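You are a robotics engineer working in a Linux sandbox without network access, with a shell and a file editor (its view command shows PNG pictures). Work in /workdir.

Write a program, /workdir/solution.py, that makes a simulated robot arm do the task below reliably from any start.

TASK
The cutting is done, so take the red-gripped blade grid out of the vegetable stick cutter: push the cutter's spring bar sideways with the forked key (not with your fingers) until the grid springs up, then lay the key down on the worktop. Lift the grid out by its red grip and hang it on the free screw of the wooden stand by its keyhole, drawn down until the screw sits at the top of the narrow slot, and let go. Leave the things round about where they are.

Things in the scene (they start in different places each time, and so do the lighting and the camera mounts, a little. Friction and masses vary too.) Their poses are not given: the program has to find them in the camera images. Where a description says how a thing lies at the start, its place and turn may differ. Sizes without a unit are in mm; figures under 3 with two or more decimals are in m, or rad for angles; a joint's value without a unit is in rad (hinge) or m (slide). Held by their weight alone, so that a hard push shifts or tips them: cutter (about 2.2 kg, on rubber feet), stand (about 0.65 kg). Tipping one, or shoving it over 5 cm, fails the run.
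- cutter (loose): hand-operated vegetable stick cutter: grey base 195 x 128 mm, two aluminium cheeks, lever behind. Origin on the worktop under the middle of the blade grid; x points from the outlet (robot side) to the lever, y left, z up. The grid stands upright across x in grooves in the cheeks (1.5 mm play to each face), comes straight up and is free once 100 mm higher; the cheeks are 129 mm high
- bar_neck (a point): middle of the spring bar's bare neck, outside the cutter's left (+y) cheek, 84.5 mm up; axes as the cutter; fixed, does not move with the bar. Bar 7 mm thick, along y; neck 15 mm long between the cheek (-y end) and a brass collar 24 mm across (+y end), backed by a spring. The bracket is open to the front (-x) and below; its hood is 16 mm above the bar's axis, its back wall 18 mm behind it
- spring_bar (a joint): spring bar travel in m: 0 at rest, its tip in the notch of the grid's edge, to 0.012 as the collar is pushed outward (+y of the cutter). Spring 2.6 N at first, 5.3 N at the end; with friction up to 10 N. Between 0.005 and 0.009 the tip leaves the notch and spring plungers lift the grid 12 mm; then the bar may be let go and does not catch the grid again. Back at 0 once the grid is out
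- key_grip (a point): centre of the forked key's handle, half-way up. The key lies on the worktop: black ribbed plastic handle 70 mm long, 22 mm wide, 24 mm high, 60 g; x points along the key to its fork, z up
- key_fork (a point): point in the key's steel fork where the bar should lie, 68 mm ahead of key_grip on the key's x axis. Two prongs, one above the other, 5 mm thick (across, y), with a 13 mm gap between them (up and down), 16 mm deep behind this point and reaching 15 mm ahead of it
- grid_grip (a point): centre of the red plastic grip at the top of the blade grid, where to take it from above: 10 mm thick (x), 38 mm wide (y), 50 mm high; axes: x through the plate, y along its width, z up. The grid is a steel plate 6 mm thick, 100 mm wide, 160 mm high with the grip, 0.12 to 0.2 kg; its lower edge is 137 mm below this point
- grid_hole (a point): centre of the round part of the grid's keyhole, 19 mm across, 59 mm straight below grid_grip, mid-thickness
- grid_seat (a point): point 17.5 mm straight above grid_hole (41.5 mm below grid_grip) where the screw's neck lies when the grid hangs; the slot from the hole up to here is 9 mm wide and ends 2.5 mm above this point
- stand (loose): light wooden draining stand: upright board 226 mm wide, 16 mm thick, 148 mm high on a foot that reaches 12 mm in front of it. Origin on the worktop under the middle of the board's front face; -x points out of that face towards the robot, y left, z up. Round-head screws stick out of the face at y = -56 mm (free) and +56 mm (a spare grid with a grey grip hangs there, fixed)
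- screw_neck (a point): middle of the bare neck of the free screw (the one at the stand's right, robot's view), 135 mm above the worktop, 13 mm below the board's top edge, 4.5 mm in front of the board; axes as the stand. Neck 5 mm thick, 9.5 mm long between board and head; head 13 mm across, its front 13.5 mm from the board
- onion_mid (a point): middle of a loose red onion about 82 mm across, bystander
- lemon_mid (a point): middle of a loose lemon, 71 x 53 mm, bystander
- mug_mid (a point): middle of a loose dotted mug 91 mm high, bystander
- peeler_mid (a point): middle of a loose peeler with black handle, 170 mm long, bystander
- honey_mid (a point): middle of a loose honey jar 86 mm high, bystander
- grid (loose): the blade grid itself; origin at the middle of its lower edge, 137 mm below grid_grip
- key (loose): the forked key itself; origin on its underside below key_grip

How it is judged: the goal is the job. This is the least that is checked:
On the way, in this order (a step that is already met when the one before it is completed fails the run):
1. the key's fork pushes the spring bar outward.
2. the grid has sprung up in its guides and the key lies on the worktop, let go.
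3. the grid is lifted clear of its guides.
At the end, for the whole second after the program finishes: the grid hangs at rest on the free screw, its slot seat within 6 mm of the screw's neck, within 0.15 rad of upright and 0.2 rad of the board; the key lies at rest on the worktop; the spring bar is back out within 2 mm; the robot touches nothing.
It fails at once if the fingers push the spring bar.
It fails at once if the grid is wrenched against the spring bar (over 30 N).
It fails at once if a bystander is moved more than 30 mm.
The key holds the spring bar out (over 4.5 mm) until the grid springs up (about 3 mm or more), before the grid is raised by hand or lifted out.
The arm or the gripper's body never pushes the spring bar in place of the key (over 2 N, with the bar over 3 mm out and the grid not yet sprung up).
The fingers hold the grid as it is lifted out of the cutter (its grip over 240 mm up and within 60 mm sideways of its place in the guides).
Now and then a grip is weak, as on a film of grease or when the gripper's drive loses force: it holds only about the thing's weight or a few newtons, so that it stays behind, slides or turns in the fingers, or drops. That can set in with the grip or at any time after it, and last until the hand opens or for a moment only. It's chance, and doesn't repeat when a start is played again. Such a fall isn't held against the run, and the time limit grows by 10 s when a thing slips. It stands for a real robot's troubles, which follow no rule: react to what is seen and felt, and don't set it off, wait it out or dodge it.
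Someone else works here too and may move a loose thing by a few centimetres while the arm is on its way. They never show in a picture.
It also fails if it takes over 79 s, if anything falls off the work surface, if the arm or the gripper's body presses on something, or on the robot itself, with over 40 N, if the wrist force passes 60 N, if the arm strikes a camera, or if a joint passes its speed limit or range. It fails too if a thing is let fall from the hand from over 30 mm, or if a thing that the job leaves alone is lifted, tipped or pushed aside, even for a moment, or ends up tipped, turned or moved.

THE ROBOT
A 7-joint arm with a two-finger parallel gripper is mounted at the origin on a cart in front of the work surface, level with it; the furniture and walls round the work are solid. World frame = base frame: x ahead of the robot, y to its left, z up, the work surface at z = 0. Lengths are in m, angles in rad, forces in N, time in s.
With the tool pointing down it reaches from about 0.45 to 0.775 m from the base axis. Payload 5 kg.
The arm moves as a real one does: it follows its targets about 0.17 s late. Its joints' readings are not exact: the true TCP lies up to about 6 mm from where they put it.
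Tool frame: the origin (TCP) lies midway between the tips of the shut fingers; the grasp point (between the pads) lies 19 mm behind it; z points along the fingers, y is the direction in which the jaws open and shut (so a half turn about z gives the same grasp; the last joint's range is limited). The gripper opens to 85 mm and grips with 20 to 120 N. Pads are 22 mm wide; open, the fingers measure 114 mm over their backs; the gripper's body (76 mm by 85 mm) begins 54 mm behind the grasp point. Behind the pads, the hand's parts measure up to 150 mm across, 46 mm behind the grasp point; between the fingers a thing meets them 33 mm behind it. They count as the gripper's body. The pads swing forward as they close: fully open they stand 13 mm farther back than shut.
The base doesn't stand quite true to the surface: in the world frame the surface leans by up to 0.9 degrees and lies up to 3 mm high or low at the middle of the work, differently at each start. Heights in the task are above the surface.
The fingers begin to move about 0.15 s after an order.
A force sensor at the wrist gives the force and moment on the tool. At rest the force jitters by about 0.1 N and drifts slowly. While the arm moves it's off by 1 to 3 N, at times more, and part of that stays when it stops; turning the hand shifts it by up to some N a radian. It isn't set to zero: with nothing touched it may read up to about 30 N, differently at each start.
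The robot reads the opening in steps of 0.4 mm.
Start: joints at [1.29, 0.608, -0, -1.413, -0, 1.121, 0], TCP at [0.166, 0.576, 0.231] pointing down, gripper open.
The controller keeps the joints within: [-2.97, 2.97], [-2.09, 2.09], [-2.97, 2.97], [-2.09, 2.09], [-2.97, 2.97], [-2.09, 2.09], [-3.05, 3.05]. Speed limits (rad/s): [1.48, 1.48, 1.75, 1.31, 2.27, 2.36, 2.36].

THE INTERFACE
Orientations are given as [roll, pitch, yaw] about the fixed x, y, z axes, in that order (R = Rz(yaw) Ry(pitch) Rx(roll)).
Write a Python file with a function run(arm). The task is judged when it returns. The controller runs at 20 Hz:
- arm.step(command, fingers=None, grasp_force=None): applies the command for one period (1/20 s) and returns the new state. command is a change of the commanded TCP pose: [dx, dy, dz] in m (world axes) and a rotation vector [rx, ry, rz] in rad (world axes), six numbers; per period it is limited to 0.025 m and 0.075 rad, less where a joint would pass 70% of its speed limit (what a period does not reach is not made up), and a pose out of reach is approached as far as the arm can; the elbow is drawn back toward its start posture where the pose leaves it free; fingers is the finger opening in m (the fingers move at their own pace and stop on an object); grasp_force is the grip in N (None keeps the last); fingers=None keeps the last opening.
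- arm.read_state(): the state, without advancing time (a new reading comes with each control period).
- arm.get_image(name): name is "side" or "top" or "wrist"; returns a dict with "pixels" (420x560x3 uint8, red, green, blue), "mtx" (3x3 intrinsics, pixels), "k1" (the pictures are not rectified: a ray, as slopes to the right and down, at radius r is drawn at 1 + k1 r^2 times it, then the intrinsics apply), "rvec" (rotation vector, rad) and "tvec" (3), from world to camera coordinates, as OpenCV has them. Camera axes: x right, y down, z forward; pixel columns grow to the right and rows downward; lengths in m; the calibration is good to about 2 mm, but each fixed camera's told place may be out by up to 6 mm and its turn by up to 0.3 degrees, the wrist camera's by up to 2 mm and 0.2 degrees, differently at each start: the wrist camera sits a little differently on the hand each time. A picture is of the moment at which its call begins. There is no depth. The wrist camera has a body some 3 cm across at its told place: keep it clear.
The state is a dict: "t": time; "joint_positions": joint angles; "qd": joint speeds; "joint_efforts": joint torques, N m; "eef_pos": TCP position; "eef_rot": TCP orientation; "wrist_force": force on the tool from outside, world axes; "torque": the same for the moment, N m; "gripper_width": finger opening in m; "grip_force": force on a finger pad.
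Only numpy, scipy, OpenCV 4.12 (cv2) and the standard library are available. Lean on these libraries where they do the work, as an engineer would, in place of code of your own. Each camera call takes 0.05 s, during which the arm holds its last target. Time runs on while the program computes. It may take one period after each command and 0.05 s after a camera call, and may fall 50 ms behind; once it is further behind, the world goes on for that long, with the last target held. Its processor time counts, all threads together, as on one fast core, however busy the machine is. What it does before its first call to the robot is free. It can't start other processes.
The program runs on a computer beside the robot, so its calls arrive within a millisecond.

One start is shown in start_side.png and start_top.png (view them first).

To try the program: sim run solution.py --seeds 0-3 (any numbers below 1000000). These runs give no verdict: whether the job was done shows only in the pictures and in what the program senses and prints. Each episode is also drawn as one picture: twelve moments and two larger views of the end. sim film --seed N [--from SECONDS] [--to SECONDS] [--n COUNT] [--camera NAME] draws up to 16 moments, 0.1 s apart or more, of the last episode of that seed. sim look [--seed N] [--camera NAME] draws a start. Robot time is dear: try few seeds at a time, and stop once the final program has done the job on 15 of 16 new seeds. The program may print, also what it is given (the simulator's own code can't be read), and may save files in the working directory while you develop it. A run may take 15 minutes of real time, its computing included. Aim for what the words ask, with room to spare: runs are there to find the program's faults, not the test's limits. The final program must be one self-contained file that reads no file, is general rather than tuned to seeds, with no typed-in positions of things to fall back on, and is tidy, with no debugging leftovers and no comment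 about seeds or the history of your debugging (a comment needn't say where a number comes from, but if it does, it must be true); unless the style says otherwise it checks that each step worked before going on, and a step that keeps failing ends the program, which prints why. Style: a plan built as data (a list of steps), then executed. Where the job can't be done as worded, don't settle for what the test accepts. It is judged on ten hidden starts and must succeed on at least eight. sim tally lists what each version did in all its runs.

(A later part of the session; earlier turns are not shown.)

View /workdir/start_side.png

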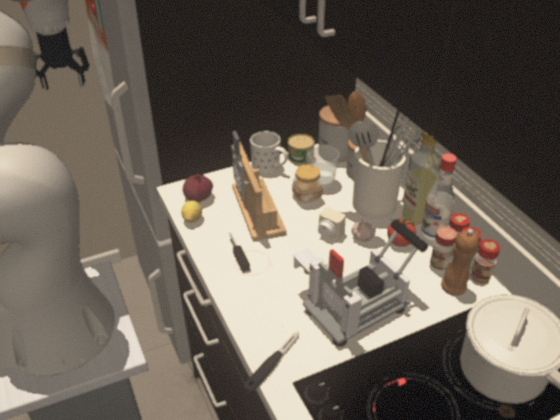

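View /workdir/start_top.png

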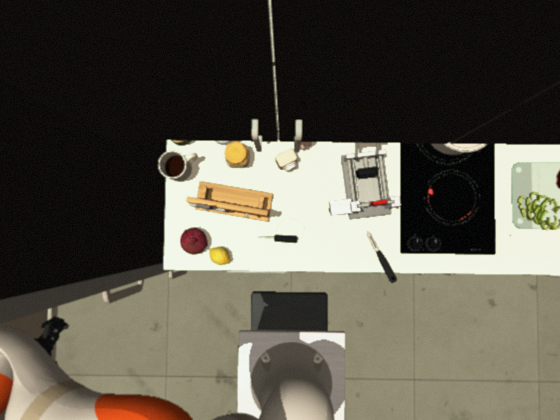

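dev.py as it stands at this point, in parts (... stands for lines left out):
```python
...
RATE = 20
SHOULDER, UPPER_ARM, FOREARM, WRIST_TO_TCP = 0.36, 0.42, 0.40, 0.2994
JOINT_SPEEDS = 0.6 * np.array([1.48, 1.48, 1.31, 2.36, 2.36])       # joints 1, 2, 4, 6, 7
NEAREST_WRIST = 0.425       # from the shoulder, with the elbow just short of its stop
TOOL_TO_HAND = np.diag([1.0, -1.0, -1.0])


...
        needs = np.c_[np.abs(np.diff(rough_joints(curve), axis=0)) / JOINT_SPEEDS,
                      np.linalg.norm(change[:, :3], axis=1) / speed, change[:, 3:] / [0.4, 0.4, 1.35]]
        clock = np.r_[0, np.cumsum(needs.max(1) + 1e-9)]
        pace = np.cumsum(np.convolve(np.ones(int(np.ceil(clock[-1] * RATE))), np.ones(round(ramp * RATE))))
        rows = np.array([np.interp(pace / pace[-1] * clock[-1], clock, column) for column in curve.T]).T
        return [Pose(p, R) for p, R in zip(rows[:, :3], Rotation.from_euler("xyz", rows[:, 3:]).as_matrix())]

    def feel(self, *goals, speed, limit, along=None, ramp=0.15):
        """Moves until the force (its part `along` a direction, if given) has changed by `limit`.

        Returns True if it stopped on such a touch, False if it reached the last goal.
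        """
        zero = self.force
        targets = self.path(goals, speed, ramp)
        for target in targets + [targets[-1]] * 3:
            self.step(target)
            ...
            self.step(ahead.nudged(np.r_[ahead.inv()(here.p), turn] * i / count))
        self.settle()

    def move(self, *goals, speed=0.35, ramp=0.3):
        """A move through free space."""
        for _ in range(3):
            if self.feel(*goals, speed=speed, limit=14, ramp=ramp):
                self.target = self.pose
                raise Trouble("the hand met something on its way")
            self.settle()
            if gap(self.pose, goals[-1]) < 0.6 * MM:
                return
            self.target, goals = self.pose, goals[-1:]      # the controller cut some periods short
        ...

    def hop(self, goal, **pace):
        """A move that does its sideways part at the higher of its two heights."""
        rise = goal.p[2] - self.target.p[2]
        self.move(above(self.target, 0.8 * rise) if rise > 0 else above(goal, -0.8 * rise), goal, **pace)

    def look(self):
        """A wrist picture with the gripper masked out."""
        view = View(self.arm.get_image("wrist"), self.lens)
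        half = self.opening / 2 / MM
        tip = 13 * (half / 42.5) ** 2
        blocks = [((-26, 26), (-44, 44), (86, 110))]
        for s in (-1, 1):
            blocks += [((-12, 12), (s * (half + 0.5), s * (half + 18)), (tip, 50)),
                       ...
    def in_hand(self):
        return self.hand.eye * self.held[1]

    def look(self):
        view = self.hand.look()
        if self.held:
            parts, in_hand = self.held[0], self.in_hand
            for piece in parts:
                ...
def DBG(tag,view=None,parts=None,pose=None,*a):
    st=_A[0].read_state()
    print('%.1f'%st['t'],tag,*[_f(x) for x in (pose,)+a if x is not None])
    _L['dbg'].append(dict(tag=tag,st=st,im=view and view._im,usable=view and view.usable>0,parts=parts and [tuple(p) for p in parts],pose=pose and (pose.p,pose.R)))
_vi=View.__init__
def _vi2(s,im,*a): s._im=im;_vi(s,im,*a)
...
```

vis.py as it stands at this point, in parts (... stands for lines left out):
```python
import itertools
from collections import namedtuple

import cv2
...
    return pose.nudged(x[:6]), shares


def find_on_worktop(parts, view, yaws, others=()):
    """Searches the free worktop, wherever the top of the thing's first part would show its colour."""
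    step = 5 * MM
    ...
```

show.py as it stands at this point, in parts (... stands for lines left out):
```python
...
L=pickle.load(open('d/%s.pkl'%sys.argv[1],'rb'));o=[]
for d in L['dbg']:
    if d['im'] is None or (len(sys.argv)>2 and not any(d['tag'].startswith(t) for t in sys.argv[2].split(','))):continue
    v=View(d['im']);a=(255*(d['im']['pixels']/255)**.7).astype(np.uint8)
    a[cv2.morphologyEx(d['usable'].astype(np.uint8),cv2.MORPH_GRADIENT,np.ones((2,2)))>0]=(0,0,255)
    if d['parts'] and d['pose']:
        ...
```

```bash
cd /workdir; python3 - <<'E'
s=open('ctl.txt').read()
a=s.index("        pace = np.cumsum");b=s.index("    def feel(")
s=s[:a]+'''        times = np.linspace(0, clock[-1], int(np.ceil(clock[-1] * RATE)) + 1)
        width = round(ramp * RATE)          # a running mean eases the start, the corners and the stop
        rows = np.array([np.convolve(np.pad(np.interp(times, clock, column), width - 1, "edge"),
                                     np.ones(width) / width, "valid")[1:] for column in curve.T]).T
        return [in_reach(Pose(p, R)) for p, R in zip(rows[:, :3], Rotation.from_euler("xyz", rows[:, 3:]).as_matrix())]

'''+s[b:]
s=s.replace("NEAREST_WRIST = 0.425","NEAREST_WRIST = 0.419").replace("[((-26, 26), (-44, 44), (86, 110))]","[((-24, 24), (-44, 44), (89, 110))]")
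s=s.replace("gap(self.pose, goals[-1]) < 0.6 * MM","gap(self.pose, self.target) < 0.6 * MM").replace("0.8 * rise","0.9 * rise")
s=s.replace('''

RATE = 20''','''

class Hopeless(Trouble):
    """Trouble that another try cannot mend."""


RATE = 20''')
s=s.replace('''    def look(self):
        """A wrist picture with the gripper masked out."""
        view = View(self.arm.get_image("wrist"), self.lens)
''','''    def picture(self):
        return View(self.arm.get_image("wrist"), self.lens)

    def look(self):
        """A wrist picture with the gripper masked out."""
        view = self.picture()
''')
open('ctl.txt','w').write(s)
E
cat > job.txt <<'E'


# ---------------------------------------------------------------- the job

# How far a fit may stray from its prior, in the thing's own axes: along x, y, z, then about them.
ON_WORKTOP = np.array([0.02, 0.02, 0.004, 0.008, 0.008, 0.2])
KEY_GRIPPED = np.array([0.001, 0.003, 0.0002, 0.002, 0.002, 0.02])
KEY_SLIDING = np.array([0.003, 0.001, 0.003, 0.002, 0.05, 0.02])
GRID_GRIPPED = np.array([0.003, 0.002, 0.0005, 0.008, 0.005, 0.01])
GRID_SLIDING = np.array([0.001, 0.005, 0.005, 0.04, 0.003, 0.005])
GRID_HANGING = np.array([0.003, 0.005, 0.005, 0.03, 0.02, 0.03])
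WELL_SEEN = 0.45                    # share of an outline that must lie on edges

FORK = at(68, 0, 12)                # in the key's frame
BAR_NECK = at(0, 75, 84.5)          # in the cutter's frame
BEFORE_BAR = BAR_NECK * at(-39)
HOLE = at(0, 0, 78)                 # in the grid's frame
GRID_GRASP = at(0, 0, 118, yaw=-np.pi / 2)
SCREW_NECK = at(-4.5, -56, 135)     # in the stand's frame
SLOT = 17.5                         # mm from the hole up to the seat
LOCKED_CUTTER = raised(GRID, GRID_LOCKED) + CUTTER
SPRUNG_CUTTER = raised(GRID, GRID_SPRUNG) + CUTTER

UP = np.array([0.0, 0.0, 1.0])
LIGHT_GRIP, FIRM_GRIP = 20, 100
OPEN = 0.05
# The half-open gripper as balls in the hand's frame: x, y, z, radius.
GRIPPER_BALLS = MM * np.array([(0, s * y, z, r) for s in (-1, 1) for y, z, r in
                               [(30, 15, 14), (36, 40, 16), (50, 65, 20), (48, 90, 20), (0, 115, 45), (0, 160, 45)]])


class Job:
    """The steps of the job and what they know: where the things are and what the hand holds."""

    def __init__(self, arm):
        self.arm, self.hand = arm, Hand(arm)
        self.where = {}             # poses of key, cutter and stand
        self.held = None            # parts of the thing in the hand
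        self.held_from_eye = None   # its pose; kept in the camera's frame, so the camera's errors cancel
        self.jaws_from_eye = None   # a point midway between the pads, likewise
        self.key_place = None       # hand pose at which the key was picked up
        self.grid_place = None      # hand pose at which the grid was gripped

    # ------------------------------------------------------------ seeing

    @property
    def in_hand(self):
        return self.hand.eye * self.held_from_eye

    def note_held(self, parts, pose):
        self.held, self.held_from_eye = parts, (self.hand.pose * self.hand.eye).inv() * pose

    def bring(self, point, goal):
        """The hand pose that brings a frame of the held thing to the goal."""
        return goal * (self.in_hand * point).inv()

    def offset(self, point, goal):
        """Where a frame of the held thing is now, in the goal's axes."""
        return (goal.inv() * self.hand.pose * self.in_hand * point).p

    def look(self):
        view = self.hand.look()
        for piece in self.held or ():
            view.hide((self.hand.pose * self.in_hand)(piece.cloud))
        return view

    def survey(self, name, parts, stations, **pace):
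        """Measures a thing from several stations, starting over if it is moved meanwhile.

        A station is a function from the thing's pose to a hand pose; the hand stays at the last.
        """
        views = []
        for _ in range(3):
            for station in stations:
                pose = self.where[name]
                self.hand.hop(station(pose), **pace)
                self.check_not_dropped()
                view = self.look()
                seen, share = locate(parts, view, pose, trusted=bool(views))
                DBG(name + '1', view, parts, seen, share)
                if share < WELL_SEEN:
                    if not views:
                        raise Trouble(f"the {name} is not to be seen where it was")
                    views = []
                    break
                if np.linalg.norm((seen.p - pose.p)[:2]) + 0.1 * abs(wrap(seen.yaw - pose.yaw)) > 8 * MM:
                    views = []
                views.append(view)
                if len(views) > 1:
                    prior = Pose.upright(seen.p * [1, 1, 0], seen.yaw)
                    seen, _ = fit(parts, views, seen, ON_WORKTOP, prior, learn=True)
                    DBG(name, None, parts, seen, _, self.hand.lens.error*1000)
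                self.where[name] = seen
            if len(views) >= len(stations):
                return
        raise Trouble(f"the pictures of the {name} do not agree")

    def refresh(self, name, parts, view):
        """Takes note if a picture shows that a thing has been moved."""
        if match_edges(parts, self.where[name], view, 2)[3] > 80:
            seen, share = locate(parts, view, self.where[name], trusted=True)
            DBG('refresh '+name, view, parts, seen, share)
            if share > 0.6:
                self.where[name] = seen

    def check_not_dropped(self):
        if self.held is KEY and self.hand.opening < 0.012:
            raise Trouble("the key slipped out of the fingers", resume="pick up the key")
        if self.held is GRID and self.hand.opening < 0.004:
            raise Hopeless("the grid slipped out of the fingers, and a fallen grid cannot be taken by its grip")

    def slip(self, spread):
        """How far the held thing has moved in the fingers; infinite if it is not recognised there."""
        view, expected = self.hand.picture(), self.hand.pose * self.in_hand
        pose, (share,) = fit(self.held, [view], expected, spread)
        corners = np.vstack([(p.lo, p.hi) for p in self.held])
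        DBG('slip', view, self.held, pose, share, expected.inv() * pose, fit(self.held[:1], [view], pose, spread * 1e-3)[1], self.hand.opening, self.hand.state['grip_force'])
        return np.linalg.norm(pose(corners) - expected(corners), axis=1).max() if share > WELL_SEEN else np.inf

    def find_things(self):
        view = View(self.arm.get_image("top"))
        found = []
        for name, parts, yaws in [("cutter", LOCKED_CUTTER, steps(0.6, 0.06)), ("stand", STAND, steps(0.6, 0.06)),
                                  ("key", KEY[:1], HANDLE_YAWS)]:
            self.where[name] = find_on_worktop(parts, view, yaws, found)
            if self.where[name] is None:
                raise Trouble(f"no {name} in the top picture")
            found.append((parts, self.where[name]))
            DBG('top ' + name, view if name == 'key' else None, parts, self.where[name])

    def swing_in(self):
        """From the start posture round the corner of the fridge."""
        self.hand.order_fingers(OPEN)
        self.hand.move(at(120, 420, 300, 1.4), at(220, 260, 330, 1.3), at(400, 80, 290, 1.2),
                       self.over_key(self.where["key"]), speed=0.45)

    # ------------------------------------------------------------ the key

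    def clearance(self, hand_pose):
        """Room between the gripper or its camera and the cutter or the stand."""
        balls = np.vstack([GRIPPER_BALLS, np.r_[self.hand.mount.p, 0.022]])
        centres = hand_pose(balls[:, :3])
        return min((distance(parts, self.where[name], centres) - balls[:, 3]).min()
                   for name, parts in [("cutter", SPRUNG_CUTTER), ("stand", STAND)])

    def key_grasp(self, key):
        """The plainest grasp of the handle that leaves room, and reaches both key and bar."""
        def grasp(ahead, pitch):
            return at(ahead, 0, 5 + 11 * abs(pitch), pitch=pitch)

        def cost(choice):
            here = key * grasp(*choice)
            there = self.where["cutter"] * BEFORE_BAR * FORK.inv() * grasp(*choice)
            too_near = sum(max(NEAREST_WRIST + 0.008 - np.linalg.norm(wrist_from_shoulder(p)), 0) for p in (here, there))
            cramped = max(0.018 - self.clearance(here), 0)
            return 3 * too_near + 2 * cramped + 0.1 * MM * abs(choice[0] - 10) + 0.05 * abs(choice[1])

        return key * grasp(*min(itertools.product((-10, 0, 10, 16), steps(0.2, 0.05)), key=cost))

    def over_key(self, key):
        return level(key) * at(-15, 50, 215)

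    def find_key_again(self):
        """Looks over the worktop from above for a key that has fallen or been moved far."""
        hand = self.hand
        others = [(LOCKED_CUTTER, self.where["cutter"]), (STAND, self.where["stand"])]
        for y in (self.where["key"].p[1], self.where["cutter"].p[1] + 0.05):
            hand.hop(Pose.upright([np.mean(WORKTOP_X) - 0.02, y, 0.25]))
            view = hand.look()
            handle = find_on_worktop(KEY[:1], view, HANDLE_YAWS, others)
            if handle is not None:
                key, share = which_way_key(view, handle)
                DBG('again', view, KEY, key, share)
                if share > 0.6:
                    self.where["key"] = key
                    return
        raise Trouble("the key is not to be seen on the worktop")

    def pick_key(self):
        hand = self.hand
        if self.held:
            self.put_key_down()
        hand.order_fingers(OPEN)
        hand.hop(self.over_key(self.where["key"]))
        view = hand.look()
        key, share = which_way_key(view, search_near(KEY[:1], view, self.where["key"], 0.06, 0.6))
        DBG('way', view, KEY, key, share)
        self.refresh("stand", STAND, view)
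        if share > 0.6:
            self.where["key"] = key
        else:
            self.find_key_again()
        self.survey("key", KEY, [self.over_key, lambda k: above(self.key_grasp(k), 0.045)])
        self.key_place = self.key_grasp(self.where["key"])
        DBG('grasp', None, None, self.where['key'].inv() * self.key_place, self.clearance(self.key_place))
        if hand.feel(above(self.key_place, 0.03), self.key_place, speed=0.07, limit=8, ramp=0.3):
            hand.retreat(above(hand.pose, 0.04))
            raise Trouble("the fingers met something beside the key")
        hand.fingers(0, LIGHT_GRIP)         # a firm grip would press the key into the worktop
        view = hand.picture()
        pose, (share,) = fit(KEY, [view], self.where["key"], KEY_GRIPPED, reaches=(10, 6, 3, 2))
        self.note_held(KEY, pose)
        DBG('keyheld', view, KEY, pose, share, self.in_hand, hand.opening, hand.state['grip_force'])
        if share < WELL_SEEN or not 0.017 < hand.opening < 0.027:
            raise Trouble("the fingers did not close on the key's handle")
        self.jaws_from_eye = self.held_from_eye([0, 0, 0.02])
        hand.retreat(above(hand.target, 0.003))
        hand.order_fingers(0, FIRM_GRIP)
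        hand.move(above(hand.target, 0.012))
        if self.slip(KEY_SLIDING) > 2.2 * MM:
            raise Trouble("the key did not come up with the hand")

    def grip_row(self):
        """Height of the red grip in the side picture, in m at the grip's distance."""
        view = View(self.arm.get_image("side"))
        grip = self.where["cutter"]([0, 0, GRID_LOCKED + 0.143])
        low, high = view.project(np.array([grip, grip + 0.01 * UP]))
        _, _, stats, centres = cv2.connectedComponentsWithStats(has_colour(view.rgb, "red").astype(np.uint8))
        DBG('side', view)
        red = np.argwhere(has_colour(view.rgb, "red"))[:, ::-1] - low
        red = red[(np.abs(red) * view.pixel_size(grip) < [0.022, 0.048]).all(1)]
        return 0.01 * np.percentile(red[:, 1], [2, 98]) / (high - low)[1] if len(red) else np.zeros(2)

    def push_bar(self):
        hand = self.hand
        self.survey("cutter", LOCKED_CUTTER, [lambda c: self.bring(FORK, level(c) * at(-25, 20, 225)),
                                              lambda c: self.bring(FORK, level(c) * at(-22, 100, 155)),
                                              lambda c: self.bring(FORK, c * BEFORE_BAR)])
        if self.slip(KEY_SLIDING) > 2.2 * MM:
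            raise Trouble("the key has moved in the fingers", resume="pick up the key")
        neck = self.where["cutter"] * BAR_NECK

        def fork_at(x, y=0.0):
            return self.bring(FORK, neck * at(x, y))

        before, sprung = self.grip_row(), False
        blocked = hand.feel(fork_at(-33), fork_at(1), speed=0.035, limit=5)
        if not blocked:
            hand.settle()
            unloaded = hand.force
            for travel in (15.5, 17, 18.5):     # 5 mm to the collar, then the bar's travel
                at_stop = hand.feel(fork_at(1, travel), speed=0.014, limit=13, zero=unloaded)
                hand.wait(0.25)
                sprung = (self.grip_row() - before).max() > 5 * MM
                DBG('pushed', None, None, None, travel, (self.grip_row() - before)*1000, hand.force - unloaded)
                if sprung or at_stop:
                    break
            hand.retreat(fork_at(1))
        hand.retreat(fork_at(-40), speed=0.08)
        if not sprung:
            raise Trouble("the fork did not go over the bar" if blocked else "the grid did not spring up",
                          resume="pick up the key")

    def put_key_down(self):
        """Takes the key back to where it lay and lets go; a slipped key is lowered by feel."""
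        hand = self.hand
        if hand.opening > 0.003:
            slip = self.slip(KEY_SLIDING)
            slipped, place = slip > 2.2 * MM, self.key_place
            if gap(hand.pose, place) > 0.03:
                height = max(hand.pose.p[2] - place.p[2], 0.22 if slipped else 0.17)
                hand.hop(above(place, height))
                self.refresh("stand", STAND, self.look())
                shifted = [in_reach(Pose(place.p + [x, y, 0], place.R)) for x in steps(0.02, 0.02) for y in steps(0.04, 0.02)]
                place = max(shifted, key=lambda p: min(self.clearance(p), 0.008) - 0.05 * gap(p, self.key_place))
            margin = min(slip + 0.003, 0.06) if slipped else 0.003
            if hand.pose.p[2] > place.p[2] + margin:
                hand.hop(above(place, margin), speed=0.25)
            hand.order_fingers(0, LIGHT_GRIP)
            hand.feel(place, speed=0.02 if slipped else 0.006, limit=8 if slipped else 2, along=UP)
            DBG('lay', None, None, self.key_place.inv() * hand.pose)
        self.held = None
        hand.fingers(OPEN)
        hand.move(above(hand.target, max(0.1 - hand.target.p[2], 0)))

    def lay_key(self):
        if self.held:
            self.put_key_down()
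        if locate(KEY, self.hand.look(), self.where["key"], trusted=True)[1] < WELL_SEEN:
            self.find_key_again()

    # ------------------------------------------------------------ the grid

    def grid_grasp(self, cutter):
        sideways = self.hand.eye(self.jaws_from_eye)[1]
        return cutter * at(z=GRID_SPRUNG / MM) * GRID_GRASP * at(y=-sideways / MM)

    def grip_grid(self):
        hand = self.hand
        hand.order_fingers(OPEN)
        stations = [lambda c: level(c) * at(-70, 60, 250, -np.pi / 2), lambda c: level(c) * at(-12, 0, 220, -np.pi / 2)]
        self.survey("cutter", SPRUNG_CUTTER, stations + [self.grid_grasp])
        cutter = self.where["cutter"]
        self.grid_place = self.grid_grasp(cutter)
        hand.retreat(self.grid_place)
        hand.fingers(0, FIRM_GRIP)
        view = hand.picture()
        pose, (share,) = fit(GRID[:1], [view], cutter * at(z=GRID_SPRUNG / MM), GRID_GRIPPED)
        if share < WELL_SEEN or not 0.006 < hand.opening < 0.014:
            hand.fingers(OPEN)
            raise Trouble("the fingers did not close on the red grip")
        self.note_held(GRID, pose)
        DBG('gridheld', view, GRID, pose, share, self.in_hand * HOLE, hand.opening, hand.state['grip_force'])

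    def remeasure_grid(self):
        """Finds the grid again after it has slid or swung between the pads."""
        view, nominal = self.hand.picture(), self.hand.pose * GRID_GRASP.inv()
        sideways = self.hand.eye(self.jaws_from_eye)[1] / MM
        starts = [self.hand.pose * at(0, sideways, 15, pitch=swing) * at(z=-15 - drop) * GRID_GRASP.inv()
                  for drop in range(-5, 40, 7) for swing in steps(0.24, 0.12)]
        pose, _ = max((fit(GRID, [view], s, GRID_SLIDING, reaches=(12, 6, 2)) for s in starts), key=lambda f: f[1])
        self.note_held(GRID, fit(GRID, [view], pose, GRID_SLIDING)[0])
        DBG('remeasure', view, GRID, pose, _, self.in_hand * HOLE)

    def lift_grid(self):
        hand, place = self.hand, self.grid_place
        lean = np.clip((place.p[0] - WRIST_X_BY_CABINET) / 0.42, 0, 0.02)   # within the play of the grooves
        mouth = self.where["cutter"] * at(z=110)

        def lifted(height):
            return mouth * at(pitch=-lean) * mouth.inv() * place * at(z=height)

        stuck = hand.feel(lifted(15), lifted(70), speed=0.07, limit=14, ramp=0.4)
        hand.settle()
        if stuck or hand.opening < 0.004 or self.slip(GRID_SLIDING) > 3.5 * MM:
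            if hand.opening > 0.004:        # still in its guides: set it down for a fresh grip
                self.remeasure_grid()
                height = self.offset(at(), self.where["cutter"])[2] - GRID_SPRUNG
                hand.feel(hand.target * at(z=-max(height, 0) / MM), speed=0.05, limit=12, along=UP)
            self.held = None
            hand.fingers(OPEN)
            raise Trouble("the grid sticks" if stuck else "the grid slid in the fingers", resume="grip the grid")
        if hand.feel(lifted(102), speed=0.08, limit=14, ramp=0.3):
            raise Trouble("the grid caught at the top of its guides")

    def before_screw(self, stand, x, y, z):
        return self.bring(HOLE, stand * SCREW_NECK * at(x, y, z))

    def carry_grid(self):
        """Across to the stand, drawn back from the handles of the wall cabinet."""
        start, goal = self.hand.target, self.before_screw(level(self.where["stand"]), -100, -10, 55)
        x, z = min(start.p[0], WRIST_X_IN_TRANSIT), start.p[2]
        self.hand.move(Pose([x, start.p[1] + 0.02, z], start.R), Pose([goal.p[0], goal.p[1], z - 0.01], goal.R), goal,
                       speed=0.25, ramp=0.5)
        self.check_not_dropped()

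    def thread_grid(self):
        hand = self.hand
        if self.slip(GRID_SLIDING) > 3.5 * MM:
            self.remeasure_grid()
        self.survey("stand", STAND, [lambda s: self.before_screw(level(s), -100, -10, 55),
                                     lambda s: self.before_screw(level(s), -42, 55, 50),
                                     lambda s: self.before_screw(s, -26, 0, 0)], speed=0.18)
        if self.slip(GRID_SLIDING) > 3.5 * MM:
            self.remeasure_grid()
        stand = self.where["stand"]
        for y, z in [(0, 0), (0, -3), (0, 3), (3, 0), (-3, 0)]:
            hand.move(self.before_screw(stand, -15, y, z), speed=0.05, ramp=0.15)
            touched = hand.feel(self.before_screw(stand, 0, y, z), speed=0.014, limit=1.5, along=-stand.R[:, 0])
            depth = self.offset(HOLE, stand * SCREW_NECK)[0] / MM
            DBG('thread', self.look(), STAND, stand, touched, depth)
            if not touched:
                return
            if depth > -3:                  # past the screw's head: this is the board
                hand.retreat(self.before_screw(stand, depth - 1.2, y, z))
                return
            hand.retreat(self.before_screw(stand, -15, y, z))
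        hand.retreat(self.before_screw(stand, -40, 0, 0))
        raise Trouble("the keyhole does not go over the screw's head")

    def draw_down(self):
        hand, stand = self.hand, self.where["stand"]
        top, hanging = hand.target, hand.wait(0.15)
        touched = (hand.feel(top * at(z=-14), speed=0.014, limit=3, along=UP, zero=hanging)
                   or hand.feel(top * at(z=-24), speed=0.006, limit=2, along=UP, zero=hanging))
        travel = (top.p - hand.pose.p)[2] / MM
        DBG('seat', self.look(), STAND, stand, touched, travel, hand.force - hanging)
        if hand.opening > 0.004 and (not touched or travel < SLOT - 5):
            hand.retreat(top, speed=0.02)
            hand.feel(Pose(top.p - 0.04 * stand.R[:, 0], top.R), speed=0.02, limit=1.5, along=stand.R[:, 0])
            raise Trouble("the screw did not come to the top of the slot", resume="put the keyhole over the screw")

    def let_go(self):
        """Opens and leaves upward, leaning back so that the wrist misses the cabinet's handles."""
        hand = self.hand
        self.held = None
        hand.fingers(0.04)
        back = -self.where["stand"].R[:, 0]
        leaning = Pose(hand.target.p, at(pitch=-0.08).R @ hand.target.R)
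        hand.move(above(leaning, 0.02), above(leaning, 0.06), Pose(leaning.p + 0.065 * UP + 0.055 * back, hand.target.R),
                  speed=0.15, ramp=0.2)

    def check_hanging(self):
        view = self.hand.look()
        stand, _ = locate(STAND, view, self.where["stand"], trusted=True)
        seat = HOLE * at(z=SLOT)
        grid, (share,) = fit(GRID, [view], stand * SCREW_NECK * seat.inv(), GRID_HANGING, reaches=(10, 6, 3, 2))
        DBG('end', view, GRID, grid, share, (stand * SCREW_NECK).inv() * grid * seat, self.where['stand'].inv() * stand)
        if share < WELL_SEEN or np.linalg.norm(grid(seat.p) - stand(SCREW_NECK.p)) > 5 * MM:
            self.hand.wait(0.5)
            raise Trouble("the grid is not seen hanging on the screw")


Step = namedtuple("Step", "name action tries")

PLAN = [
    Step("find the things", Job.find_things, 2),
    Step("swing over the worktop", Job.swing_in, 1),
    Step("pick up the key", Job.pick_key, 4),
    Step("push the spring bar with the key", Job.push_bar, 3),
    Step("lay the key down", Job.lay_key, 2),
    Step("grip the grid", Job.grip_grid, 3),
    Step("lift the grid out", Job.lift_grid, 3),
    Step("carry the grid to the stand", Job.carry_grid, 2),
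    Step("put the keyhole over the screw", Job.thread_grid, 3),
    Step("draw the grid down", Job.draw_down, 3),
    Step("let go", Job.let_go, 1),
    Step("check that the grid hangs", Job.check_hanging, 2),
]


def run(arm):
    job, names = Job(arm), [step.name for step in PLAN]
    failures, index = Counter(), 0
    while index < len(PLAN):
        step = PLAN[index]
        try:
            step.action(job)
            index += 1
        except Trouble as trouble:
            failures[step.name] += 1
            if isinstance(trouble, Hopeless) or failures[step.name] >= step.tries:
                print(f"Giving up at '{step.name}': {trouble}")
                return
            print(f"'{step.name}' failed, trying again: {trouble}")
            index = names.index(trouble.resume or step.name)
    print("Done: the grid hangs on the stand and the key lies on the worktop.")
E
python3 - <<'E'
s=open('ctl.txt').read()
s=s.replace("along=None, ramp=0.15):","along=None, zero=None, ramp=0.15):").replace("        zero = self.force\n","        zero = self.force if zero is None else zero\n")
s=s.replace('''    def move(self, *goals, speed=0.35, ramp=0.3):
        """A move through free space."""
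''','''    def retreat(self, goal, speed=0.04):
        """A short move out of a contact, whose force may change on the way."""
        self.feel(goal, speed=speed, limit=35)

    def move(self, *goals, speed=0.35, ramp=0.3):
        """A move through free space."""
''')
s=s.replace('''        rise = goal.p[2] - self.target.p[2]
''','''        if gap(self.pose, in_reach(goal)) < 0.6 * MM:
            return
        rise = goal.p[2] - self.target.p[2]
''')
s=s.replace("TOOL_TO_HAND =","WRIST_X_BY_CABINET = 0.555   # farther ahead, a raised wrist comes near the wall cabinet\nWRIST_X_IN_TRANSIT = 0.47\nTOOL_TO_HAND =",1)
open('ctl.txt','w').write(s)
s=open('vis.py').read()
s=s.replace("def find_on_worktop",'''def locate(parts, view, guess, trusted):
    """A thing on the worktop near a guess, from one view: its pose and the share of it seen."""
    pose, (share,) = fit(parts, [view], guess, ON_WORKTOP)
    if not trusted or share < 0.6:
        other, (other_share,) = fit(parts, [view], search_near(parts, view, guess, 0.06, 0.3), ON_WORKTOP)
        if other_share > share:
            return other, other_share
    return pose, share


def which_way_key(view, handle):
    """The key, given its handle: the fork may be at either end."""
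    fits = [fit(KEY, [view], Pose.upright(handle.p, handle.yaw + turn), ON_WORKTOP) for turn in (0, np.pi)]
    pose, (share,) = max(fits, key=lambda f: f[1])
    return pose, share


def find_on_worktop''')
s=s.replace("import namedtuple","import Counter, namedtuple")
open('vis.py','w').write(s)
s=open('job.txt').read()
s=s.replace("UP = np","HANDLE_YAWS = 1 + steps(np.pi / 2, 0.13)    # half a turn: the handle looks the same from both ends\nUP = np")
open('job.txt','w').write(s)
s=open('harness.txt').read()
s=s.replace("dict(tag=tag,","dict(lens=view and view.lens.error.copy(),tag=tag,")
open('harness.txt','w').write(s)
s=open('show.py').read()
s=s.replace("v=View(d['im']);","v=View(d['im']);v.lens.error=d['lens'];")
open('show.py','w').write(s)
E
cat > mk.sh <<'E'
cat vis.py ctl.txt job.txt harness.txt > dev.py; cat vis.py ctl.txt job.txt | grep -v '^ *DBG(' > solution.py
E
sh mk.sh; time sim run dev.py --seeds 1-4 | tee out.txt
```

```text
seed 1: ran (47.28 s, 1.33 s of it while the program computed)
  peaks (forces smoothed over 0.04 s; joint_speed as a share of its limit): {'wrist_N': 7.92, 'joint_speed': 0.59}
  printed:
    0.2 top cutter <[ 558.5 -192.     0. ] [  0.   0. 212.]>
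    0.6 top stand <[528.5  82.    0. ] [ 0.  0. 20.]>
    0.6 top key <[427.  75.   0.] [   0.    0. 1324.]>
    3.6 way <[429.6  65.3  -1.7] [   0.    0. 1254.]> 0.9265
    3.6 refresh stand <[531.1  72.4  -0.7] [-1.  9.  5.]> 0.9076
    4.4 key1 <[429.7  65.5  -2.5] [   1.    0. 1253.]> 0.8696
    5.8 key1 <[428.9  62.2  -2.9] [  -1.   -0. 1253.]> 0.9256
    5.8 key <[428.9  61.5  -0.8] [  -2.   -0. 1253.]> [0.83 0.89] [-8.57  1.21  1.61 -0.02]
    5.8 grasp <[10. -0.  5.] [0. 0. 0.]> 0.0295
    7.5 keyheld <[427.5  61.5  -0.8] [  -2.   -0. 1251.]> 0.7078 <[-10.5   1.4  -5.1] [-0. -0. -2.]> 0.02138 24.86
    8.6 slip <[427.4  61.4  13.6] [  -2.  -10. 1251.]> 0.7032 <[-0.   0.  -0.4] [-0. -9. -0.]> [0.59] 0.0195 102.4
    10.9 cutter1 <[ 555.8 -201.     1.9] [  0.  21. 187.]> 0.6821
    12.1 cutter1 <[ 555.1 -202.9   -0.4] [ -6.  24. 184.]> 0.7432
    12.1 cutter <[ 557.  -203.1    0.4] [ -9.  19. 191.]> [0.7  0.74] [-4.62  5.16 -3.44  0.16]
    13.5 cutter1 <[ 556.5 -202.6   -0.3] [ -5.  22. 197.]> 0.5786
    13.6 cutter <[ 556.2 -203.1    0.1] [ -8.  22. 195.]> [0.72 0.75 0.58] [-7.11  6.79 -4.93  0.57]
    13.6 slip <[ 438.9 -149.2   74.6] [-10.  -2. 194.]> 0.75 <[ 0.2 -0.  -0. ] [  0. -24.   0.]> [0.57] 0.0195 102.7
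    13.7 side
    17.0 side
    17.0 side
    17.0 pushed 15.5 [7.95 7.95] [ 0.5  -4.69 -0.46]
    18.5 slip <[ 439.2 -149.3   74.4] [ -7.  -7. 196.]> 0.7372 <[ 0.1 -0.   0.1] [  0. -29.   1.]> [0.55] 0.0195 102.7
    20.5 refresh stand <[530.8  72.1  -1. ] [-2. 17. 11.]> 0.8865
    22.8 lay <[-0.   0.   0.5] [ 0.  0. -0.]>
    27.8 cutter1 <[ 557.9 -198.    -1.9] [ 20.  17. 198.]> 0.7799
    29.0 cutter1 <[ 557.3 -198.3   -0.6] [ 24.  20. 199.]> 0.7898
    29.0 cutter <[ 560.9 -201.1   -1.3] [ 13.  11. 196.]> [0.75 0.76] [ 2.4  -0.49 -5.23  0.77]
    30.0 cutter1 <[ 560.4 -200.9   -2.2] [ 17.  13. 195.]> 0.8902
    30.1 cutter <[ 560.2 -201.7   -2.4] [ 13.  14. 194.]> [0.75 0.8  0.85] [ 4.65  0.92 -3.52  1.97]
    31.1 gridheld <[ 561.1 -202.8   42.7] [ 14.  13. 195.]> 0.8933 <[  0.7   1.2 -40. ] [   1.   -1. 1571.]> 0.009 97.28
    32.9 slip <[ 561.9 -203.1  112.7] [ 18.  -2. 194.]> 0.8306 <[-0.   0.1  0.3] [ 3.  0. -1.]> [0.85] 0.009 97.6
    36.0 slip <[427.1   4.5 111.3] [-2.  0. 11.]> 0.8629 <[ 0.  -0.5  0.2] [-2. -0.  0.]> [0.85] 0.009 97.67
    36.2 stand1 <[532.9  73.   -1.2] [-1. 10. 10.]> 0.859
    37.5 stand1 <[532.4  73.   -2.6] [-2. 18. 11.]> 0.8721
    37.5 stand <[534.7  73.2  -2. ] [-2. 11. 11.]> [0.85 0.86] [ 4.32 -4.52 -6.14  1.81]
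    38.8 stand1 <[534.4  72.6  -2.1] [-4. 11. 10.]> 0.9034
    38.8 stand <[534.4  72.2  -2.3] [-5. 12.  9.]> [0.86 0.87 0.92] [ 6.08 -4.26 -4.52  1.68]
    38.9 slip <[505.2  16.1  55.6] [-5. 12.  9.]> 0.9194 <[-0.1 -0.5  0.2] [-2.  0. -0.]> [0.89] 0.009 97.67
    41.0 thread <[534.4  72.2  -2.3] [-5. 12.  9.]> False -0.3955
    43.8 seat <[534.4  72.2  -2.3] [-5. 12.  9.]> True 19.19 [-1.14 -0.07  4.85]
    46.0 end <[531.3  16.8  37.4] [ 1.  7. 12.]> 0.8065 <[-0.6 -0.1  0.6] [ 5. -6.  2.]> <[ 0.4  0.2 -0.7] [1. 1. 1.]>
    Done: the grid hangs on the stand and the key lies on the worktop.
    LOG r_21864254
seed 2: ran (60.1 s, 0.95 s of it while the program computed)
  peaks (forces smoothed over 0.04 s; joint_speed as a share of its limit): {'wrist_N': 18.74, 'joint_speed': 0.59}; upsets: ['key was moved 19 mm at 5.1 s']
  printed:
    0.2 top cutter <[ 568.5 -205.     0. ] [   0.    0. -134.]>
    0.6 top stand <[523. 155.   0.] [   0.    0. -140.]>
    0.7 top key <[446.5  63.5   0. ] [   0.    0. 1520.]>
    3.7 way <[441.   59.4  -3.5] [  -1.   -0. 1461.]> 0.9565
    3.9 refresh stand <[518.  150.4  -0.5] [   7.   -1. -154.]> 0.9096
    4.7 key1 <[441.1  59.   -5.4] [  -1.   -0. 1460.]> 0.9565
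    6.1 key1 <[456.6  45.8  -6.2] [   3.   -1. 1461.]> 0.95
    7.5 key1 <[457.9  49.   -8.5] [   3.   -1. 1459.]> 0.9855
    7.5 key <[456.  46.  -3.] [   1.   -1. 1461.]> [0.86 0.9 ] [-9.22 -2.24  0.02 -0.12]
    9.1 key1 <[455.7  46.3  -5.3] [   7.   -2. 1463.]> 0.9417
    9.1 key <[455.6  46.   -3. ] [   6.   -2. 1462.]> [0.88 0.93 0.91] [-11.8   -3.01  -0.11  -0.46]
    9.1 grasp <[-10.    0.    6.6] [  -0. -150.    0.]> -0.003242
    10.8 keyheld <[455.4  46.8  -3.1] [   6.   -2. 1461.]> 0.7312 <[ 9.7  0.4 -8.3] [  0. 150.  -1.]> 0.02138 23.11
    11.9 slip <[455.2  46.5  10.4] [   7.  -20. 1461.]> 0.8438 <[-0.4  0.  -1.4] [  0. -18.   0.]> [0.72] 0.0195 102.6
    14.6 cutter1 <[ 556.3 -209.7   -3.5] [  -3.   13. -191.]> 0.6854
    15.9 cutter1 <[ 555.7 -211.    -4.9] [  -6.   15. -195.]> 0.6656
    15.9 cutter <[ 556.7 -212.2   -3.8] [  -8.   12. -189.]> [0.68 0.66] [-9.24  3.25 -2.58 -0.4 ]
    17.0 cutter1 <[ 557.  -213.    -2.3] [ -11.    7. -192.]> 0.6776
    17.1 cutter <[ 558.4 -213.4   -3.1] [ -10.    7. -184.]> [0.69 0.64 0.66] [-4.97  7.23 -5.72 -0.48]
    17.1 slip <[ 466.5 -118.8   67.1] [ -11.  -14. -184.]> 0.761 <[-0.7 -0.1 -2.1] [  0. -22.   1.]> [0.66] 0.0195 103
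    'push the spring bar with the key' failed, trying again: the key has moved in the fingers
    17.1 slip <[ 466.4 -118.8   67.1] [ -11.  -13. -185.]> 0.7848 <[-0.7 -0.1 -2.2] [  0. -21.   0.]> [0.66] 0.0195 103
    19.6 refresh stand <[521.6 151.    0.3] [   5.   -9. -104.]> 0.6438
    21.8 lay <[-19.6  -2.1   3.5] [ 0. -0. -0.]>
    24.9 way <[459.1  28.5  -5.2] [  -1.   -0. 1465.]> 0.9851
    24.9 refresh stand <[520.9 149.6   0.5] [   9.   -5. -100.]> 0.8931
    25.8 key1 <[459.5  28.4  -6.5] [  -1.   -0. 1466.]> 0.971
    27.4 key1 <[457.5  27.   -6.3] [  -1.   -1. 1472.]> 0.9344
    27.4 key <[455.8  26.2  -5. ] [  -1.   -2. 1470.]> [0.97 0.93] [-11.55  -1.36  -6.7   -0.6 ]
    27.4 grasp <[-10.   -0.    6.6] [   0. -150.    0.]> 0.01564
    29.1 keyheld <[455.9  26.3  -5. ] [  -0.   -2. 1474.]> 0.7688 <[ 9.  -0.1 -8.2] [  1. 150.   3.]> 0.02138 23.59
    30.2 slip <[455.9  26.6   9.9] [   0.  -37. 1474.]> 0.8063 <[0.2 0.  0.1] [  0. -35.   0.]> [0.72] 0.0195 102.4
    'pick up the key' failed, trying again: the key did not come up with the hand
    30.2 slip <[455.9  26.5   9.9] [   0.  -34. 1474.]> 0.8187 <[0.2 0.  0.1] [  0. -32.   1.]> [0.73] 0.0195 102.4
    31.5 lay <[0.1 0.  0.5] [ 0. -0. -0.]>
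    34.6 way <[456.4  26.6  -6.2] [   0.   -0. 1471.]> 0.9565
    34.6 refresh stand <[517.7 148.2   0. ] [  7.   2. -99.]> 0.8912
    35.3 key1 <[456.7  26.1  -7.5] [   0.   -0. 1470.]> 0.9855
    37.0 key1 <[456.   25.8  -6.2] [   5.   -1. 1475.]> 0.9758
    37.0 key <[455.9  25.9  -4.6] [   4.   -1. 1475.]> [0.96 0.96] [-13.65  -2.23  -7.23  -0.9 ]
    37.0 grasp <[-10.    0.    6.6] [  -0. -150.    0.]> 0.01392
    38.6 keyheld <[456.   26.1  -4.6] [   5.   -1. 1478.]> 0.7562 <[ 9.1  0.  -8.2] [  1. 150.   3.]> 0.02138 22.86
    39.8 slip <[455.9  26.2  10. ] [   5.  -30. 1478.]> 0.8187 <[ 0.1  0.  -0.2] [  1. -29.  -0.]> [0.74] 0.0195 102.5
    'pick up the key' failed, trying again: the key did not come up with the hand
    39.8 slip <[455.9  26.3  10.2] [   5.  -33. 1478.]> 0.8313 <[0.2 0.  0. ] [  1. -32.   0.]> [0.74] 0.0195 102.5
    41.0 lay <[0.1 0.  0.5] [ 0. -0. -0.]>
    44.1 way <[456.3  26.   -5.9] [   0.   -0. 1473.]> 0.9565
    44.1 refresh stand <[517.5 147.5  -0.5] [   6.    4. -100.]> 0.8784
    44.9 key1 <[456.4  25.6  -7. ] [   1.   -0. 1474.]> 0.971
    46.5 key1 <[456.   25.4  -5.8] [   6.   -1. 1478.]> 0.9839
    46.5 key <[456.   25.3  -4.7] [   6.   -1. 1478.]> [0.97 0.94] [-15.93  -1.94  -7.61  -1.15]
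    46.5 grasp <[-10.    0.    6.7] [   0. -150.    0.]> 0.0138
    48.1 keyheld <[456.1  25.5  -4.7] [   6.   -1. 1482.]> 0.7562 <[ 9.2 -0.1 -8.2] [  1. 150.   4.]> 0.02138 22.83
    49.3 slip <[456.1  25.9  10.2] [   7.  -30. 1482.]> 0.8302 <[0.4 0.1 0.1] [  1. -29.   0.]> [0.74] 0.0195 102.5
    'pick up the key' failed, trying again: the key did not come up with the hand
    49.4 slip <[456.1  26.   10.3] [   7.  -33. 1483.]> 0.825 <[0.4 0.1 0.2] [  0. -32.   1.]> [0.74] 0.0195 102.5
    50.6 lay <[0.1 0.  0.5] [ 0. -0. -0.]>
    53.7 way <[456.6  24.6  -7. ] [   0.   -0. 1477.]> 0.942
    53.7 refresh stand <[517.4 146.8  -0.6] [  4.   4. -99.]> 0.9054
    54.4 key1 <[456.8  24.5  -8.1] [   1.   -0. 1479.]> 0.9565
    56.0 key1 <[456.2  25.1  -5.6] [   6.   -1. 1482.]> 0.976
    56.0 key <[456.2  25.   -4.7] [   5.   -1. 1482.]> [0.97 0.94] [-17.49  -1.92  -8.11  -1.39]
    56.0 grasp <[-10.   -0.    6.6] [  -0. -150.    0.]> 0.01329
    57.6 keyheld <[456.3  25.2  -4.7] [   6.   -1. 1486.]> 0.7562 <[ 9.2 -0.  -8.2] [  1. 150.   4.]> 0.02138 22.94
    58.8 slip <[456.3  25.6  10.3] [   6.  -32. 1487.]> 0.825 <[0.4 0.  0.2] [  0. -30.   1.]> [0.74] 0.0195 102.5
    Giving up at 'pick up the key': the key did not come up with the hand
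    LOG r_21865576
seed 3: ran (48.24 s, 1.09 s of it while the program computed)
  peaks (forces smoothed over 0.04 s; joint_speed as a share of its limit): {'wrist_N': 7.13, 'joint_speed': 0.64}; upsets: ['key was moved 25 mm at 2.9 s']
  printed:
    0.2 top cutter <[ 533.5 -170.     0. ] [ 0.  0. 28.]>
    0.6 top stand <[530.  116.5   0. ] [ 0.  0. 20.]>
    0.6 top key <[468.5 -30.    0. ] [   0.    0. 1650.]>
    3.9 way <[453.6  -4.2  -4.7] [  -3.    0. 1609.]> 0.9577
    3.9 refresh stand <[532.  120.5  -6.2] [ 7. -5. -3.]> 0.7279
    4.8 key1 <[453.6  -4.4  -7.1] [  -5.    0. 1610.]> 0.9275
    6.2 key1 <[452.8  -7.6  -8. ] [  -5.   -0. 1613.]> 0.92
    6.2 key <[451.8  -8.2  -5.7] [  -2.   -1. 1611.]> [0.94 0.91] [-7.98 -4.97  0.09 -0.29]
    6.2 grasp <[-10.   0.   5.] [0. 0. 0.]> 0.01724
    7.9 keyheld <[451.1  -8.4  -5.8] [  -2.   -1. 1603.]> 0.7212 <[ 9.8  0.8 -5.1] [ 0. -0. -8.]> 0.02138 22.87
    9.0 slip <[451.   -8.5   8.7] [  -2.  -10. 1604.]> 0.75 <[-0.   0.  -0.4] [ 0. -9.  1.]> [0.65] 0.0195 102.4
    11.7 cutter1 <[ 531.2 -166.6   -2.2] [ 5. -4. 28.]> 0.7245
    12.9 cutter1 <[ 530.1 -167.8   -4.5] [ 2. -0. 29.]> 0.7077
    12.9 cutter <[ 529.7 -169.8   -3.5] [-4.  2. 32.]> [0.73 0.7 ] [-11.52   3.91  -1.42   0.14]
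    14.0 cutter1 <[ 530.5 -170.4   -2.5] [-4. -3. 27.]> 0.7217
    14.1 cutter <[ 531.4 -171.    -2.4] [-8. -2. 34.]> [0.75 0.66 0.73] [-8.06  8.64 -2.83 -0.14]
    14.1 slip <[421.  -98.8  68.5] [ -7. -15.  35.]> 0.773 <[-0.  -0.  -0.2] [  0. -13.   0.]> [0.63] 0.0195 102.7
    14.2 side
    17.5 side
    17.6 side
    17.6 pushed 15.5 [5.21 7.08] [-0.6  -4.59 -0.39]
    19.1 slip <[422.7 -99.1  69.1] [ -8. -10.  34.]> 0.7683 <[ 0.  -0.  -0.1] [ 0. -8.  0.]> [0.64] 0.0195 102.8
    21.3 refresh stand <[531.5 119.9  -3.1] [  0. -17.   1.]> 0.9458
    23.6 lay <[0.  0.  0.1] [ 0. -0.  0.]>
    28.9 cutter1 <[ 531.1 -164.4   -4.9] [23. -8. 33.]> 0.7235
    30.1 cutter1 <[ 530.8 -164.6   -2.4] [25. -7. 33.]> 0.8267
    30.1 cutter <[ 530.7 -169.    -3.9] [13. -7. 34.]> [0.71 0.83] [ 4.43 10.08 -3.55  0.1 ]
    31.1 cutter1 <[ 530.3 -168.9   -5.1] [13. -4. 31.]> 0.7931
    31.1 cutter <[ 530.3 -170.4   -5. ] [10. -5. 34.]> [0.72 0.84 0.8 ] [ 9.05 11.07 -5.1   1.1 ]
    32.2 gridheld <[ 530.  -171.4   40.1] [10. -4. 35.]> 0.76 <[  0.6  -1.7 -39.9] [   0.    1. 1572.]> 0.009 97.27
    34.0 slip <[ 529.  -171.3  110.8] [19. -1. 34.]> 0.7823 <[-0.5  0.5  0.8] [ 9.  3. -2.]> [0.88] 0.009 97.59
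    37.0 slip <[426.5  52.9 110.1] [-2.  4.  0.]> 0.872 <[-0.5 -0.9  1.1] [-2.  3. -1.]> [0.8] 0.009 97.69
    37.1 stand1 <[524.4 118.1  -4.3] [-3. -4.  5.]> 0.9211
    38.4 stand1 <[524.4 117.7  -4. ] [-3. -3.  6.]> 0.9827
    38.4 stand <[524.5 118.5  -3.9] [-1. -3.  4.]> [0.93 0.98] [ 6.69 10.76 -3.2   0.9 ]
    39.7 stand1 <[525.1 118.3  -4.2] [-2. -2.  1.]> 0.9379
    39.7 stand <[526.2 118.1  -4. ] [-3. -6.  2.]> [0.92 0.98 0.94] [ 7.02  7.18 -3.49  0.68]
    39.8 slip <[494.4  61.7  53.5] [-4. -3.  2.]> 0.92 <[-0.6 -0.7  0.4] [-2.  4. -1.]> [0.88] 0.009 97.69
    41.9 thread <[526.2 118.1  -4. ] [-3. -6.  2.]> False -0.39
    44.7 seat <[526.2 118.1  -4. ] [-3. -6.  2.]> True 18.95 [-0.9  -0.02  4.18]
    46.9 end <[520.9  62.7  34.5] [ 5. -8. 10.]> 0.8043 <[-2.8  0.4 -0.8] [  3. -15.   6.]> <[ 0.  -0.1 -0.2] [ 4. 13.  1.]>
    Done: the grid hangs on the stand and the key lies on the worktop.
    LOG r_21864191
seed 4: ran (47.33 s, 1.02 s of it while the program computed)
  peaks (forces smoothed over 0.04 s; joint_speed as a share of its limit): {'wrist_N': 5.31, 'joint_speed': 0.59}
  printed:
    0.2 top cutter <[ 525. -128.    0.] [   0.    0. -185.]>
    0.6 top stand <[540.  166.5   0. ] [  0.   0. -20.]>
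    0.6 top key <[423.5   8.5   0. ] [   0.    0. 1194.]>
    3.6 way <[427.5   5.   -1. ] [   1.    0. 1167.]> 0.9853
    4.3 key1 <[427.4   4.8  -1.9] [   2.    0. 1166.]> 0.9857
    5.7 key1 <[426.3   2.2  -1.3] [   6.   -1. 1164.]> 0.877
    5.7 key <[426.3   1.4   0.4] [   4.   -1. 1164.]> [0.9  0.86] [-7.72  1.76  1.1   0.03]
    5.7 grasp <[10. -0.  5.] [0. 0. 0.]> 0.03662
    7.4 keyheld <[426.3   1.    0.4] [   5.   -1. 1162.]> 0.6065 <[-10.4  -0.1  -5.1] [ 0. -0. -1.]> 0.02138 24.04
    8.5 slip <[426.3   1.3  15.3] [   5.  -16. 1163.]> 0.5962 <[0.3 0.  0. ] [ -0. -15.   0.]> [0.55] 0.01988 102.2
    11.0 cutter1 <[ 525.7 -132.     1.7] [  -7.   18. -192.]> 0.7895
    12.2 cutter1 <[ 525.3 -132.7    1.2] [ -13.   20. -197.]> 0.8219
    12.2 cutter <[ 527.2 -132.9    1.3] [ -11.   14. -193.]> [0.75 0.8 ] [-2.16  2.85 -1.32  0.45]
    13.3 cutter1 <[ 527.  -133.5    1.8] [ -11.   12. -189.]> 0.6823
    13.4 cutter <[ 526.6 -134.     1.9] [ -13.   14. -189.]> [0.78 0.8  0.66] [-3.9   6.7  -1.85  0.67]
    13.4 slip <[437.1 -38.9  74.2] [ -15.    1. -188.]> 0.6558 <[-0.2 -0.  -0.5] [ -0. -14.   3.]> [0.61] 0.01988 102.5
    13.5 side
    16.8 side
    16.8 side
    16.8 pushed 15.5 [8.03 6.59] [-0.95 -4.5  -0.36]
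    18.3 slip <[437.5 -39.8  74.6] [ -13.    5. -185.]> 0.6282 <[-0.1 -0.1 -0.4] [ -0. -10.   4.]> [0.57] 0.01988 102.5
    22.6 lay <[-0.   0.   0.1] [ 0.  0. -0.]>
    27.8 cutter1 <[ 525.7 -129.3    0. ] [  11.   15. -189.]> 0.7678
    28.9 cutter1 <[ 525.7 -129.9    1.5] [  13.   16. -189.]> 0.7879
    28.9 cutter <[ 528.3 -133.     0.4] [   6.    8. -191.]> [0.73 0.79] [ 3.93 -1.52 -2.58  1.15]
    30.0 cutter1 <[ 527.8 -132.7   -0.4] [   8.   10. -191.]> 0.7576
    30.0 cutter <[ 527.8 -133.5   -0.6] [   4.    9. -192.]> [0.76 0.79 0.74] [ 6.3  -1.58 -1.49  2.39]
    31.1 gridheld <[ 528.  -134.3   44.4] [   5.    9. -194.]> 0.84 <[  0.6   0.1 -40. ] [   0.   -1. 1569.]> 0.009 97.29
    32.9 slip <[ 528.8 -133.9  115. ] [  13.    8. -195.]> 0.7661 <[0.2 0.6 0.8] [ 8. -1. -1.]> [0.86] 0.009 97.56
    35.9 slip <[434.3 101.7 114.9] [  3.  -1. -18.]> 0.7857 <[ 0.2 -0.8  2.9] [ 3. -2.  2.]> [0.61] 0.009 97.64
    36.1 stand1 <[543.6 160.1  -0.2] [ -4.  11. -18.]> 0.8125
    37.3 stand1 <[543.7 160.5  -1.3] [ -7.  16. -16.]> 0.8794
    37.3 stand <[546.3 161.6  -1. ] [ -4.   9. -17.]> [0.79 0.86] [ 2.72 -7.76 -3.69  2.45]
    38.7 stand1 <[545.6 160.7   0.9] [ -2.   9. -14.]> 0.9083
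    38.7 stand <[546.5 160.9  -0.4] [ -6.   7. -18.]> [0.8  0.85 0.92] [ 3.31 -9.38 -3.02  2.62]
    38.7 slip <[515.8 105.7  56.3] [-10.   8. -18.]> 0.9032 <[ 0.1 -0.6 -0.2] [-5. -1.  1.]> [0.85] 0.009 97.64
    40.9 thread <[546.5 160.9  -0.4] [ -6.   7. -18.]> False -0.3939
    43.9 seat <[546.5 160.9  -0.4] [ -6.   7. -18.]> True 20.18 [-0.33  0.08  3.32]
    46.0 end <[542.1 106.3  38.4] [  8.   0. -14.]> 0.8132 <[-0.6  0.4 -0.9] [11. -8.  3.]> <[ 0.5 -0.4 -0.1] [2. 1. 2.]>
    Done: the grid hangs on the stand and the key lies on the worktop.
    LOG r_21864822
seed 1 drawn, picture: /workdir/pics/film_9_1.png
seed 2 drawn, picture: /workdir/pics/film_9_2.png
seed 3 drawn, picture: /workdir/pics/film_9_3.png
seed 4 drawn, picture: /workdir/pics/film_9_4.png
4 run

real	1m20.125s
user	0m0.027s
sys	0m0.003s
```

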